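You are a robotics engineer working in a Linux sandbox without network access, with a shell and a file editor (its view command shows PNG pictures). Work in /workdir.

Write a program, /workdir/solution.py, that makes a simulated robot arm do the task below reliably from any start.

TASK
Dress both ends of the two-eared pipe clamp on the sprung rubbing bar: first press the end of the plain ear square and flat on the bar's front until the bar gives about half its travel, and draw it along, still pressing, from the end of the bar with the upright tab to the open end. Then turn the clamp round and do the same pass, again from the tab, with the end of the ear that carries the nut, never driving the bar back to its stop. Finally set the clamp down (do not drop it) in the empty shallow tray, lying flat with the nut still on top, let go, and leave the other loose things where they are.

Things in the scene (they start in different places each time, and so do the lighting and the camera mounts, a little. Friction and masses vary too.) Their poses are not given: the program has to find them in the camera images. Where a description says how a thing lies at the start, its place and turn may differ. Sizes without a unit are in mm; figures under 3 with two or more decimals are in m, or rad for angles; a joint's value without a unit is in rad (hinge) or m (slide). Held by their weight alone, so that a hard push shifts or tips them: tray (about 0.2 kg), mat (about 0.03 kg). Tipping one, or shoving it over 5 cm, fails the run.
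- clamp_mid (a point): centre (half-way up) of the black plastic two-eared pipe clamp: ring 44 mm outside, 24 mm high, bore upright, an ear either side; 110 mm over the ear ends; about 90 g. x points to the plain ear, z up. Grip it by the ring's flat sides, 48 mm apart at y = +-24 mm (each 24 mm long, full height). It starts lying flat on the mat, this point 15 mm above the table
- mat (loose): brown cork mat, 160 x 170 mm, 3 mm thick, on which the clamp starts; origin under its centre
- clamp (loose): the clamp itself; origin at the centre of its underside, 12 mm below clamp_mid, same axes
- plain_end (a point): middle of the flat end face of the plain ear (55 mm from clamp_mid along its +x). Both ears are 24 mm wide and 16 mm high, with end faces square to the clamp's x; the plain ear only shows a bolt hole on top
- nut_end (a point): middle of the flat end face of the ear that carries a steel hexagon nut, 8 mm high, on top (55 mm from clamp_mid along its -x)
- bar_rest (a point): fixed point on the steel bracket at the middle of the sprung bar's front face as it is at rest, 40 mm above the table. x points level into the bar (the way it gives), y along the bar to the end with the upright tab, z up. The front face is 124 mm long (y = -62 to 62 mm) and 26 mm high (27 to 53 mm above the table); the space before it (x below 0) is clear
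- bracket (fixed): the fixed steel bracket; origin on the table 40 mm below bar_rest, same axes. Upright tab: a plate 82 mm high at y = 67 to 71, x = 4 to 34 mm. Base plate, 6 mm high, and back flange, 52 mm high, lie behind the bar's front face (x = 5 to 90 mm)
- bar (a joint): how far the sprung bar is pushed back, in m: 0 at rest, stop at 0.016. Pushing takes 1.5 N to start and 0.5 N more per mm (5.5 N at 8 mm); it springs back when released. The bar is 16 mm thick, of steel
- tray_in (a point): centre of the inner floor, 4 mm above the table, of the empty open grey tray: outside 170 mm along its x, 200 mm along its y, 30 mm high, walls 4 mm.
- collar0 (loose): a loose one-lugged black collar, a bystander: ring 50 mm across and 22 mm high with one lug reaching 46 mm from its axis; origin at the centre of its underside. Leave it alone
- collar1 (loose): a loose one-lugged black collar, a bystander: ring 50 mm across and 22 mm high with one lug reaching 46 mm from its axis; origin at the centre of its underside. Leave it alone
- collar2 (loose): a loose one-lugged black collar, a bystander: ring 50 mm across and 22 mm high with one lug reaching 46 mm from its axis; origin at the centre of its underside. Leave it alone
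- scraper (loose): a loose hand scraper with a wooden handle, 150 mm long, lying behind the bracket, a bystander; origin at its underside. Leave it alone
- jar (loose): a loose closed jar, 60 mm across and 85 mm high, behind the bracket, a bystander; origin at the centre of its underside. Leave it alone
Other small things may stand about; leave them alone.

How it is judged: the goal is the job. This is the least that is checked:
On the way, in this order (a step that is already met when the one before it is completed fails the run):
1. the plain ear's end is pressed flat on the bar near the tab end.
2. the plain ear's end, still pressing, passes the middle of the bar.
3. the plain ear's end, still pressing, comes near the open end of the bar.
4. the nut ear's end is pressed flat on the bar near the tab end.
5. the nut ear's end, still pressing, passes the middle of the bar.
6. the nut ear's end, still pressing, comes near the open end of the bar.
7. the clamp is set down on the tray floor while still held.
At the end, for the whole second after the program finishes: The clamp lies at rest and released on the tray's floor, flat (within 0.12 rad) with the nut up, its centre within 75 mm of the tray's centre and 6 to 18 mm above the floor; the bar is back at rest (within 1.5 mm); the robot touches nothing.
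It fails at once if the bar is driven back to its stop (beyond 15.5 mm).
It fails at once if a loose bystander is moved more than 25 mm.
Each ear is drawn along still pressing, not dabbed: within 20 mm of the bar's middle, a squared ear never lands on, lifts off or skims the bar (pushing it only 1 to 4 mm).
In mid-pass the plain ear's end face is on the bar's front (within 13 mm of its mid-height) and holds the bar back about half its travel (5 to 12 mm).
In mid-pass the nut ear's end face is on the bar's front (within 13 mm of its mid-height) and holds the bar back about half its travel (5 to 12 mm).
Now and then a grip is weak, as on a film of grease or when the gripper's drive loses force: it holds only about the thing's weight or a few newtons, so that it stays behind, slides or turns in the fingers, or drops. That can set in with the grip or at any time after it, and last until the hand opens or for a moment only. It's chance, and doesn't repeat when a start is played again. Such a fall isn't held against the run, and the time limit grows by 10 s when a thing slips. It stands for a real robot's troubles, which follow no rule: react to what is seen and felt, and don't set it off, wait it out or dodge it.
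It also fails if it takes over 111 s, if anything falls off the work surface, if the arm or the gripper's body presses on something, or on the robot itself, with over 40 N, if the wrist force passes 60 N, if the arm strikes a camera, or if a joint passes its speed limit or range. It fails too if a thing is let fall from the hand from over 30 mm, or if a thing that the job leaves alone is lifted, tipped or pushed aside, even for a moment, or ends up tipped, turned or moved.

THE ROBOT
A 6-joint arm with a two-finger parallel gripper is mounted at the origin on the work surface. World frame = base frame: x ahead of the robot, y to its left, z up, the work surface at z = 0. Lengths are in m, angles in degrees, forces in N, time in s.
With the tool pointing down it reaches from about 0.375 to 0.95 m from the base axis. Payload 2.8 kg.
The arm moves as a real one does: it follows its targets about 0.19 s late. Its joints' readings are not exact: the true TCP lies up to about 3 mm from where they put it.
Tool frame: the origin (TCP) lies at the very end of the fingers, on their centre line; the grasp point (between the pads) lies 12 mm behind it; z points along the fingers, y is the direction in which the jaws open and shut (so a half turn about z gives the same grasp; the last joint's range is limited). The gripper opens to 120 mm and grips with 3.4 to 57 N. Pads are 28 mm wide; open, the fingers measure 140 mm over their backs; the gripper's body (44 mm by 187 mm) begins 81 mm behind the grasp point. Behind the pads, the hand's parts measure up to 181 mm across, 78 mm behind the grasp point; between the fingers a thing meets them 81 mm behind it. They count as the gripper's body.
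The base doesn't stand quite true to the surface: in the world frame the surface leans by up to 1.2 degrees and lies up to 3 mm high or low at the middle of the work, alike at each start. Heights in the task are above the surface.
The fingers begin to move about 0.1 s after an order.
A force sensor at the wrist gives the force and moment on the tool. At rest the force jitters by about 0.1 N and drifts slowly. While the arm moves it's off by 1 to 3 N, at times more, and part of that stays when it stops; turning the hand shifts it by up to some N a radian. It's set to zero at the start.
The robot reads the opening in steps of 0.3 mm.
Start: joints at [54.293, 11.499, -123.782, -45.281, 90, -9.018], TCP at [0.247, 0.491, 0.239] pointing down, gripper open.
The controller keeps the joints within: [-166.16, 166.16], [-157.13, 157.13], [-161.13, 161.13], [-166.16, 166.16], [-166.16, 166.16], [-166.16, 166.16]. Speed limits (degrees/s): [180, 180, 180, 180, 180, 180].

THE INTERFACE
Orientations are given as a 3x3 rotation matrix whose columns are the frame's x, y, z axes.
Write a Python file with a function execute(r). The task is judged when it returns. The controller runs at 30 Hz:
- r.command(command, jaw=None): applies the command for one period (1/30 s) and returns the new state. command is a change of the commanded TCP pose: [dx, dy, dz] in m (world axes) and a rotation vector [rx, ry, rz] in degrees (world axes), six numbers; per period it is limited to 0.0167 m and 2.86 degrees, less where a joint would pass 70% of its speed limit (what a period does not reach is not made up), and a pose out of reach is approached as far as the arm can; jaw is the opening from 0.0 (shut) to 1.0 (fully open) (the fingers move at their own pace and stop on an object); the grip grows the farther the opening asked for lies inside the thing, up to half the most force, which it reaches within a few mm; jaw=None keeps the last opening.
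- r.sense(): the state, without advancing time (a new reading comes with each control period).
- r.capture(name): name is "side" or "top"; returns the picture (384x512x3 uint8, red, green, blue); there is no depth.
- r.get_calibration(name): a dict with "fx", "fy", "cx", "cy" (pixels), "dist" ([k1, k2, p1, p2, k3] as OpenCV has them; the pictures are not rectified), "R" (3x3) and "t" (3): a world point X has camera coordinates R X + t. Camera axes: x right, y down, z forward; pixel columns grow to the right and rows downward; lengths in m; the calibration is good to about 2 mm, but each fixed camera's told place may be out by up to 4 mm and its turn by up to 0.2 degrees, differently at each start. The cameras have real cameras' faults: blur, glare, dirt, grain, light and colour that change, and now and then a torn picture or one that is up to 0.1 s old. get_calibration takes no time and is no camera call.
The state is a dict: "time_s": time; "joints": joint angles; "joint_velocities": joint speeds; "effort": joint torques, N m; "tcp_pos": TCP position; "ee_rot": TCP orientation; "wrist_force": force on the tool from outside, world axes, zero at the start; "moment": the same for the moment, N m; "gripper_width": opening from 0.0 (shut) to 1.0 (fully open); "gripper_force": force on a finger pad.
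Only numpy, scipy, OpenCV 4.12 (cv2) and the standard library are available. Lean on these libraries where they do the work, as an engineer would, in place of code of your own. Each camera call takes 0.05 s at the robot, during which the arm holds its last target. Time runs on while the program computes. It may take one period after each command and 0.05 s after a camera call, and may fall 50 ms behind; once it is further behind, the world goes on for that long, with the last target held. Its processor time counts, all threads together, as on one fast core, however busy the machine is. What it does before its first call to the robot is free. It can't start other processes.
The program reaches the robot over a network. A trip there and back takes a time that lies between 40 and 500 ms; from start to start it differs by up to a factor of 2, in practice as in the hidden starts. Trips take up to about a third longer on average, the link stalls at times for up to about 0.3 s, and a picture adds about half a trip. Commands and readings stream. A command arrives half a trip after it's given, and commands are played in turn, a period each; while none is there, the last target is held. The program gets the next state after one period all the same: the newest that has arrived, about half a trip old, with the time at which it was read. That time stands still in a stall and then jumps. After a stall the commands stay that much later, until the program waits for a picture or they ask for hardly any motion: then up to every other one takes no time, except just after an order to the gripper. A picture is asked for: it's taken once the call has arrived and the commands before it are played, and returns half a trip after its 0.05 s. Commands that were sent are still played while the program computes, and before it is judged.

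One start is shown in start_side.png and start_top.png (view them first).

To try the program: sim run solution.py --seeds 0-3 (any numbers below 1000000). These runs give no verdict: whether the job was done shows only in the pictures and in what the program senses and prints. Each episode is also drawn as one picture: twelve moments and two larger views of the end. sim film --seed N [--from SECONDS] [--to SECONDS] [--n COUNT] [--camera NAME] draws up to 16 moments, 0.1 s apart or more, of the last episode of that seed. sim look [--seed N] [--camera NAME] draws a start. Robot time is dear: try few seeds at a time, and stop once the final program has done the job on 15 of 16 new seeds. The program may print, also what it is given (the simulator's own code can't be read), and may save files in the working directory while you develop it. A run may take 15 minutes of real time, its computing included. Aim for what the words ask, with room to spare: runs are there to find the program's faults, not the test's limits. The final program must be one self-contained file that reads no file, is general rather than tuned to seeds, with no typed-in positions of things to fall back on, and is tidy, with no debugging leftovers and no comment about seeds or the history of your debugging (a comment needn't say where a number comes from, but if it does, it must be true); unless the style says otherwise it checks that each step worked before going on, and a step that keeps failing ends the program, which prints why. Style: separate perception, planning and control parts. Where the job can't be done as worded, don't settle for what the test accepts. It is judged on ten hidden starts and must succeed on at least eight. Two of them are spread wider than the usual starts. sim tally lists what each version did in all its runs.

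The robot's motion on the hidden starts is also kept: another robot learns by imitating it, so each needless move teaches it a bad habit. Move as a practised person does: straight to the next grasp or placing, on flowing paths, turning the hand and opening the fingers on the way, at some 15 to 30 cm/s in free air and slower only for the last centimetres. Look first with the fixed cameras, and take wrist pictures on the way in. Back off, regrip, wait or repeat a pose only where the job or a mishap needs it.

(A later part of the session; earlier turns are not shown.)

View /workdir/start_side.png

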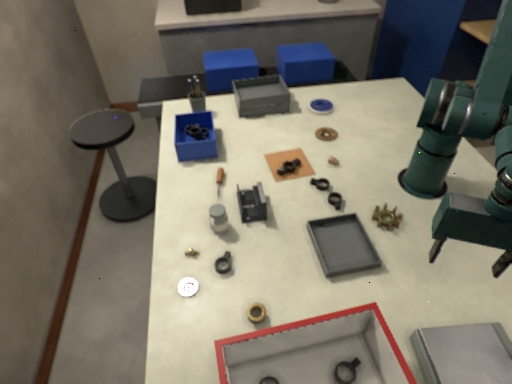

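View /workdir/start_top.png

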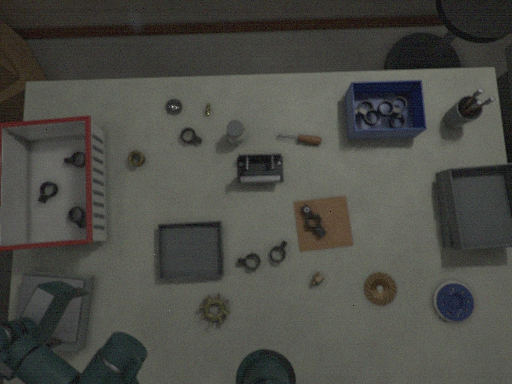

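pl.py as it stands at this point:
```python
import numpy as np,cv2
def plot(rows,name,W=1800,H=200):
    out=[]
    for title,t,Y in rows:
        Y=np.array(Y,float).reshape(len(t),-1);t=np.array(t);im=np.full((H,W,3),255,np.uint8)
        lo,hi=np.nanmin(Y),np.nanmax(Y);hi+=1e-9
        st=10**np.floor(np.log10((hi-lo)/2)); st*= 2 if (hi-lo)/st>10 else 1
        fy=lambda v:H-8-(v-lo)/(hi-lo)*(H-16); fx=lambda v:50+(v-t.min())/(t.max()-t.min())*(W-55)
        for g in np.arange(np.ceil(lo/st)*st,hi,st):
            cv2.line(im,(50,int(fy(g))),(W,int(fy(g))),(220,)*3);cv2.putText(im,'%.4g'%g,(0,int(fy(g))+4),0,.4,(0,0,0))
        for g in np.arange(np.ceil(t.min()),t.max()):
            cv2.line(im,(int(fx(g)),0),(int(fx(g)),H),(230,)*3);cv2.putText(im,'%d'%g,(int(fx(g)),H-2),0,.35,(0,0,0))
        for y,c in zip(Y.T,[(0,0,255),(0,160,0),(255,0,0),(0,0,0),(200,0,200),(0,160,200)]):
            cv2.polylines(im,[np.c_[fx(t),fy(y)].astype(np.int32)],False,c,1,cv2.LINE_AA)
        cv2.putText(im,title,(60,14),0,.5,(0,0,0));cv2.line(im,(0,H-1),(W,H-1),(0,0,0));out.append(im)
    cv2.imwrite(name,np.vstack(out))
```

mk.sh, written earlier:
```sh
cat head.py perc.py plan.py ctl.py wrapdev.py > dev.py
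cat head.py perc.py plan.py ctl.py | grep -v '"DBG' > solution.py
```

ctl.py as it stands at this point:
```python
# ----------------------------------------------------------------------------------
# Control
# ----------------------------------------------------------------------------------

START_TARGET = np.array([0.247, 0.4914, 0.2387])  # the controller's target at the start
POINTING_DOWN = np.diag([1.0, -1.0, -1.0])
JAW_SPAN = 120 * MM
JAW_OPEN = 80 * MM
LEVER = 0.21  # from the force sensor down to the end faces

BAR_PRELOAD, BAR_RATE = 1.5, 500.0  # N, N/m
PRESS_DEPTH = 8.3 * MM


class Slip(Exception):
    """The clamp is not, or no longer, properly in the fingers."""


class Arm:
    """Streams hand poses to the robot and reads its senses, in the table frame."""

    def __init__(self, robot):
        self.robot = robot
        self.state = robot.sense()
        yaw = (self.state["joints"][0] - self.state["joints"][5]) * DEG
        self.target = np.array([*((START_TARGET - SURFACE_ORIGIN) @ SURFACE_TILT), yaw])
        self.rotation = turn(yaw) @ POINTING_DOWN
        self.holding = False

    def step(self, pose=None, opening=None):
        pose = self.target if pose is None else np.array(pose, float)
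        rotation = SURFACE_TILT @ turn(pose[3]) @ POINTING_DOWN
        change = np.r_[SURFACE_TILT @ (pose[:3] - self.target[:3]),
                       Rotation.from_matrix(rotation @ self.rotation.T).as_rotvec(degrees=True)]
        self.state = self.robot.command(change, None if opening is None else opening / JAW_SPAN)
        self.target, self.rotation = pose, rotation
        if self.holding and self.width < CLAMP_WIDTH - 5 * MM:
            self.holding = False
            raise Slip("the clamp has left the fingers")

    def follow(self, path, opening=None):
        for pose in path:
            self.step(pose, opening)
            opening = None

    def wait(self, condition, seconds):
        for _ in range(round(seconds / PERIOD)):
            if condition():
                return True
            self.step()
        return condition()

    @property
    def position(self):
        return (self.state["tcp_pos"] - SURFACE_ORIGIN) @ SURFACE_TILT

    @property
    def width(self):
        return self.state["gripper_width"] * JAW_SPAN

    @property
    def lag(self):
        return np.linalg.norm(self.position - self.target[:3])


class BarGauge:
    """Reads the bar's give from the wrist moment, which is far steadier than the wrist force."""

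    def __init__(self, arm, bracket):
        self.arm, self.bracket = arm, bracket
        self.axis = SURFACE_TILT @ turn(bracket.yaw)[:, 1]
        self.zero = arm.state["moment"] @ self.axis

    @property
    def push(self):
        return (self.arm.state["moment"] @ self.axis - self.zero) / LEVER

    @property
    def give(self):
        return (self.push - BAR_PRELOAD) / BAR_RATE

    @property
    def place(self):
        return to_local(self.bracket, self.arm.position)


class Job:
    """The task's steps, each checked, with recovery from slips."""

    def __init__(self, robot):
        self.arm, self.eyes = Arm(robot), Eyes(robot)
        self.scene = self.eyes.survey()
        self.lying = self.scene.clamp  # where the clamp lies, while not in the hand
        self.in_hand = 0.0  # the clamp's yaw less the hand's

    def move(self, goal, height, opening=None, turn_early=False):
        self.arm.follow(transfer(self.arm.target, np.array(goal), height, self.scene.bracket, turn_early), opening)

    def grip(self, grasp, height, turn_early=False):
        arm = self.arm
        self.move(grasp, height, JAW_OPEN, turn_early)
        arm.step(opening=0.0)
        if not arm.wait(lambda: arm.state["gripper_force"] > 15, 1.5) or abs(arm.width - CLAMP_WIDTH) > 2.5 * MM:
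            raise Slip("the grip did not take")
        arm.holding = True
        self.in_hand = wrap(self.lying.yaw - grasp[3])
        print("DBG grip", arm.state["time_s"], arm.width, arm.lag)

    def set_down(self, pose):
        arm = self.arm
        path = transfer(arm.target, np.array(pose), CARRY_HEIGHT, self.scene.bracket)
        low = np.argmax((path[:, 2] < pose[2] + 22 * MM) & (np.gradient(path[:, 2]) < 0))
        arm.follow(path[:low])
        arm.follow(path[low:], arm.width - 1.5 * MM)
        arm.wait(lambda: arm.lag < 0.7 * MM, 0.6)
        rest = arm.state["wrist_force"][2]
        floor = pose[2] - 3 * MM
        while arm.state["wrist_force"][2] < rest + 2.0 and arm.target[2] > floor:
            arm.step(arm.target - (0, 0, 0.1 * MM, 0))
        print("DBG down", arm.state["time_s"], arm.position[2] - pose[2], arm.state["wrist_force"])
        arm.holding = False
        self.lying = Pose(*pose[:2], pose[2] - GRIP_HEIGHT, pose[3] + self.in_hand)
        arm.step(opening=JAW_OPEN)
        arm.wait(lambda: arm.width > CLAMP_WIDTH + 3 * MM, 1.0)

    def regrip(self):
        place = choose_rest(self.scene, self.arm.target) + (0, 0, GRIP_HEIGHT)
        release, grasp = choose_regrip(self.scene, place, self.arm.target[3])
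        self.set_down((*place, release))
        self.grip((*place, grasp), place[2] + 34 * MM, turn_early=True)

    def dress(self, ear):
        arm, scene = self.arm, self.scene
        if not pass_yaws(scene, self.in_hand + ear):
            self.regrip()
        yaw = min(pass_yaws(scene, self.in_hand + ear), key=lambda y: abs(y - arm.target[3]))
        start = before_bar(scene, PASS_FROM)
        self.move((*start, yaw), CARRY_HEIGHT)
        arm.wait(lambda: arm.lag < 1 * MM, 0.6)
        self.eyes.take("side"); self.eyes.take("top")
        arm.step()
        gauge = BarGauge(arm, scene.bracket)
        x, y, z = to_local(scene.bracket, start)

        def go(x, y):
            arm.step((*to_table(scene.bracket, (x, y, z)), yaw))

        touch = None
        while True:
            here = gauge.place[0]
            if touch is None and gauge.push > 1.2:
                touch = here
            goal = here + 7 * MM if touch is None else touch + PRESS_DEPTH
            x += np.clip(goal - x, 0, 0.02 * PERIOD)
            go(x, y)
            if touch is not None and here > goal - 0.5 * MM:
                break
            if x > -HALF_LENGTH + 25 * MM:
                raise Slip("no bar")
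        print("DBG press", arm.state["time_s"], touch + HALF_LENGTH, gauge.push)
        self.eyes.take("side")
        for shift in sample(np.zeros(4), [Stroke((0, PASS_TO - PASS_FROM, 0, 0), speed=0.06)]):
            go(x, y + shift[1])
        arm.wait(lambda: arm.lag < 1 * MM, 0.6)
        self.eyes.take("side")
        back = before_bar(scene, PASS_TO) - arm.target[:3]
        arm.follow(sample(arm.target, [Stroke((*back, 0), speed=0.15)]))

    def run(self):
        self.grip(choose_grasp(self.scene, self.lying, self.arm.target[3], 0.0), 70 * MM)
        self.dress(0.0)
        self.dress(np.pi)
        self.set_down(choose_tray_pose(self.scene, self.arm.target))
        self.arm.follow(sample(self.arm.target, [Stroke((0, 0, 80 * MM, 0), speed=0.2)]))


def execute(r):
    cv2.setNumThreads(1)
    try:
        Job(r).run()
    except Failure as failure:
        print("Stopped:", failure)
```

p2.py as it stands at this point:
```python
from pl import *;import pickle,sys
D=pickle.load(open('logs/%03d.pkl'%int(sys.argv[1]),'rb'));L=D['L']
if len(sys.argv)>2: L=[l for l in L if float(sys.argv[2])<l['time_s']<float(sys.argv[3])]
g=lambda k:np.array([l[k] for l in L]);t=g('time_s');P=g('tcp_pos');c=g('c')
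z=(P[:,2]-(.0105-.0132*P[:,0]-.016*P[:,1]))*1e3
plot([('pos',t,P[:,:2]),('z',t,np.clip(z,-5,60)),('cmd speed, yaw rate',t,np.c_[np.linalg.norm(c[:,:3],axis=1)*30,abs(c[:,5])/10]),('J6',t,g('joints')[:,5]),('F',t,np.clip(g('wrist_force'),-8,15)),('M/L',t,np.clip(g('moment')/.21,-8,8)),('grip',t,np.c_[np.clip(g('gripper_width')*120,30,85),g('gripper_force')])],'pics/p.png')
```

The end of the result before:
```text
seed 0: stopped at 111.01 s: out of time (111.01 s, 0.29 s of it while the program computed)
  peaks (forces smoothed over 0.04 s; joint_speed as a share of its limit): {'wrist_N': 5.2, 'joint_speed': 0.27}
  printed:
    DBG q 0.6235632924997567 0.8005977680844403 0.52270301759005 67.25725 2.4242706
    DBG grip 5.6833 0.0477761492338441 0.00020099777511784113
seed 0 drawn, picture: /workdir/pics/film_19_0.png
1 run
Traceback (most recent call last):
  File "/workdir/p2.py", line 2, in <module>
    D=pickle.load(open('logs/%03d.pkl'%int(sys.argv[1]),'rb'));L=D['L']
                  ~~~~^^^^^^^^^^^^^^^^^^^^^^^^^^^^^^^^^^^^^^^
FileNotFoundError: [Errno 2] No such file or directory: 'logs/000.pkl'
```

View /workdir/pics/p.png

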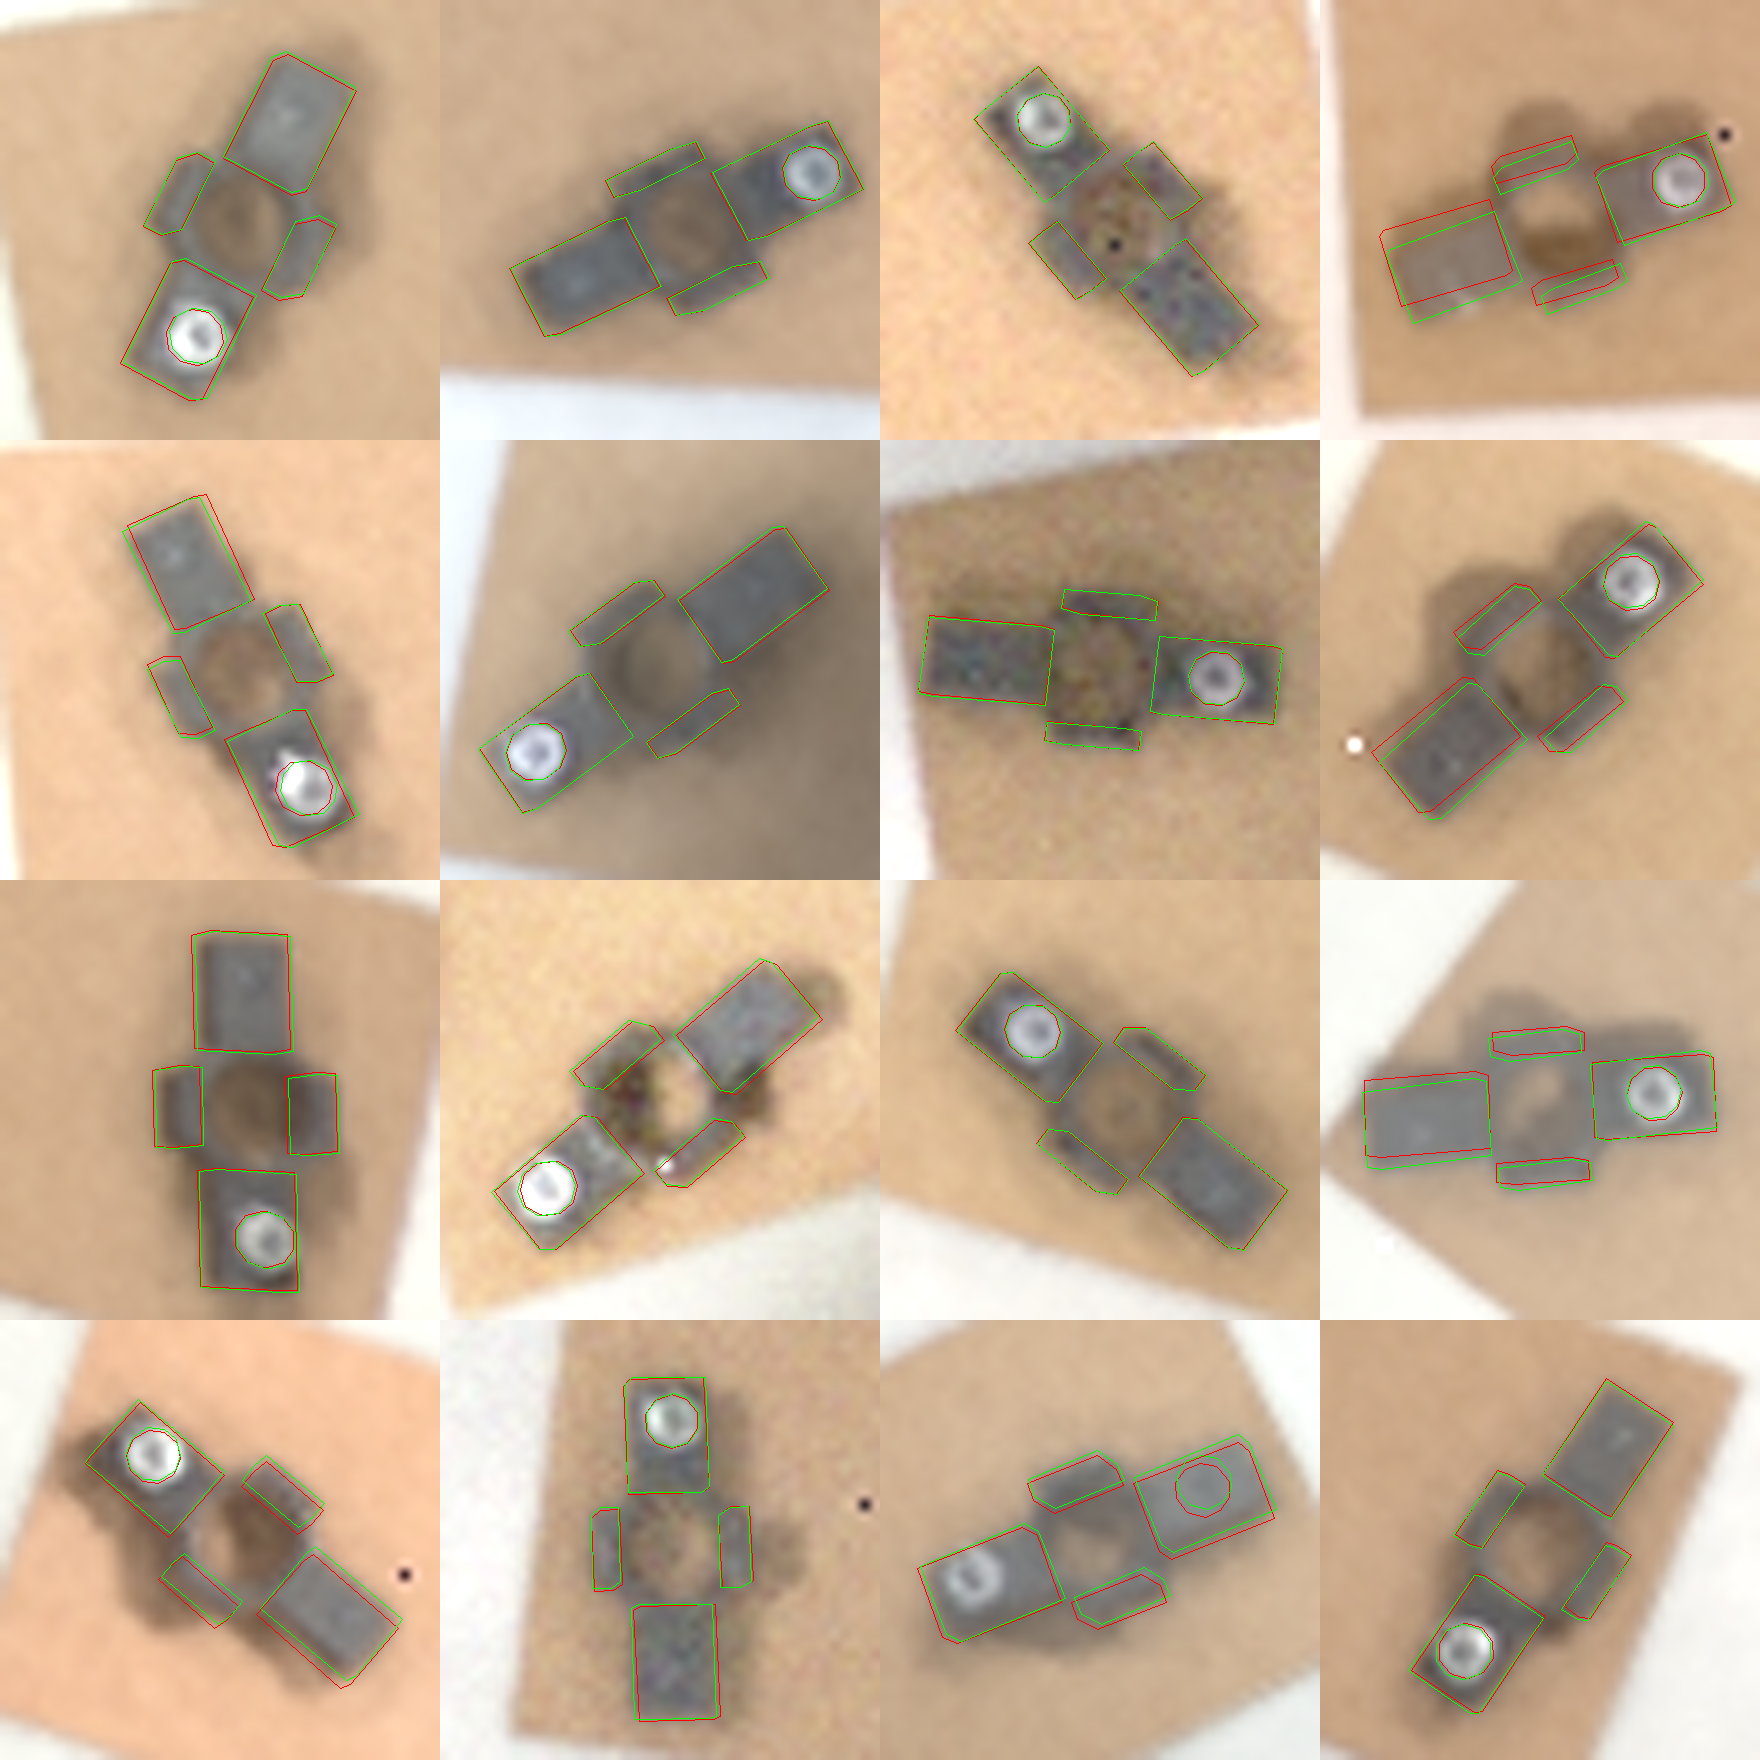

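```bash
cd /workdir; sed -i 's/here > goal - 0.5 \* MM/here > goal - 1.5 * MM/' ctl.py; sed -i 's/;return st$/\n            if st["time_s"]>105: raise Failure("dev timeout")\n            return st/' wrapdev.py; sh mk.sh; sim run dev.py --seeds 0; python3 p2.py 0
```

View /workdir/pics/p.png

```text
seed 0: ran (38.13 s, 0.3 s of it while the program computed)
  peaks (forces smoothed over 0.04 s; joint_speed as a share of its limit): {'wrist_N': 17.91, 'joint_speed': 0.49}
  printed:
    DBG q 0.6235632924997567 0.8005977680844403 0.52270301759005 67.25725 2.4242706
    DBG grip 5.65 0.0477761492338441 0.00024956796052748775
    DBG press 11.1417 -0.0008430620054386065 4.830532670885012
    DBG down 17.975 0.0002352822637508036 [-0.65752146 -0.76974997  1.64012953]
    DBG grip 21.9333 0.0477761492338441 0.0004959787823784003
    DBG press 27.8833 0.00292422256970664 4.8031334408890345
    DBG down 35.4083 0.002283808302106077 [-3.92670623 -1.40649743 14.41271254]
    log 0
seed 0 drawn, picture: /workdir/pics/film_20_0.png
1 run
```

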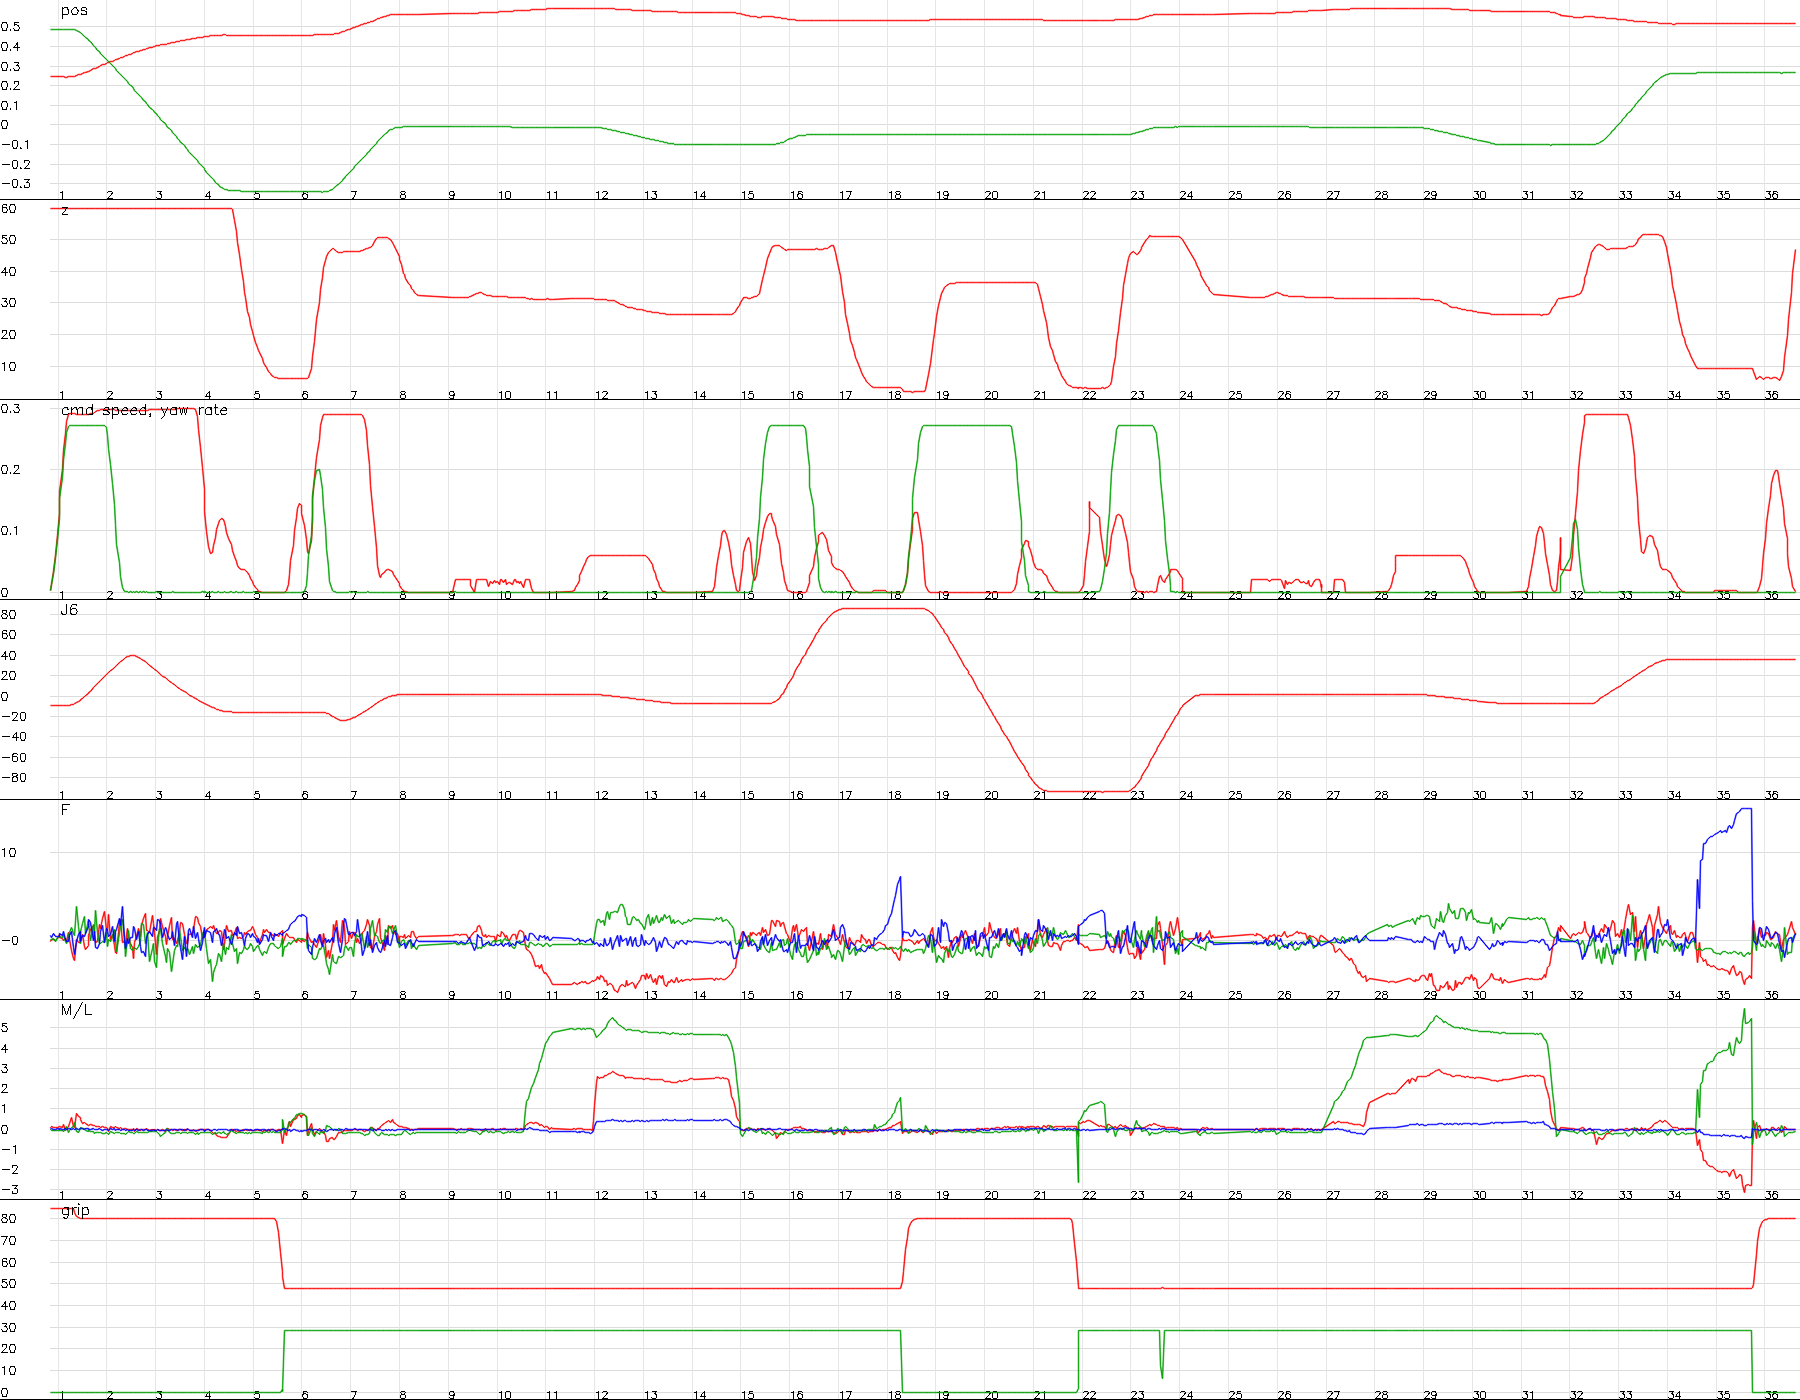

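```bash
cd /workdir; cat > p3.py <<'E'
exec(open('head.py').read()+open('perc.py').read())
import pickle,sys
T=[]
for k in sys.argv[1:]:
  D=pickle.load(open('logs/%03d.pkl'%int(k),'rb'))
  for n,im,s,i in D['P'][2:]:
    cam=Camera(D['cal'][n]);p=(s['tcp_pos']-SURFACE_ORIGIN)@SURFACE_TILT;c=cam.project(p[None]+[.02,0,.01])[0].astype(int)-40;c=np.clip(c,0,[432,304])
    o=cv2.resize(im[c[1]:c[1]+80,c[0]:c[0]+80],None,fx=6,fy=6,interpolation=cv2.INTER_CUBIC);o=(255*(o/o.max())**.7).astype(np.uint8);cv2.putText(o,'%s %.1f'%(k,s['time_s']),(5,20),0,.6,(255,0,0));T.append(o)
while len(T)%4:T.append(T[0]*0)
cv2.imwrite('pics/q.png',np.vstack([np.hstack(T[i:i+4]) for i in range(0,len(T),4)])[...,::-1])
E
python3 p3.py 0; cat > p4.py <<'E'
exec(open('head.py').read())
from pl import *;import pickle,sys
D=pickle.load(open('logs/%03d.pkl'%int(sys.argv[1]),'rb'));L=D['L'];rows=[]
for a,b in zip(sys.argv[2::2],sys.argv[3::2]):
  K=[l for l in L if float(a)<l['time_s']<float(b)];g=lambda k:np.array([l[k] for l in K]);t=g('time_s');R=g('ee_rot')[len(K)//2];B=turn(np.arctan(R[1,0]/R[0,0]));B=SURFACE_TILT@B
  P=(g('tcp_pos')-g('cp')[0])@B*1e3;C=(g('cp')-g('cp')[0])@B*1e3
  rows+=[('x cmd/meas',t,np.c_[P[:,0],C[:,0]]),('err y z',t,np.clip((P-C)[:,1:],-7,7)),('rot',t,Rotation.from_matrix(B.T@g('ee_rot')@g('ee_rot')[0].T@B).as_rotvec(degrees=True).clip(-3,3)),('M/L, -Fx',t,np.c_[g('moment')@B/.21,-(g('wrist_force')@B)[:,0]])]
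plot(rows,'pics/p.png')
E
python3 p4.py 0 8.8 15.2 25 31.8
```

View /workdir/pics/q.png

View /workdir/pics/p.png

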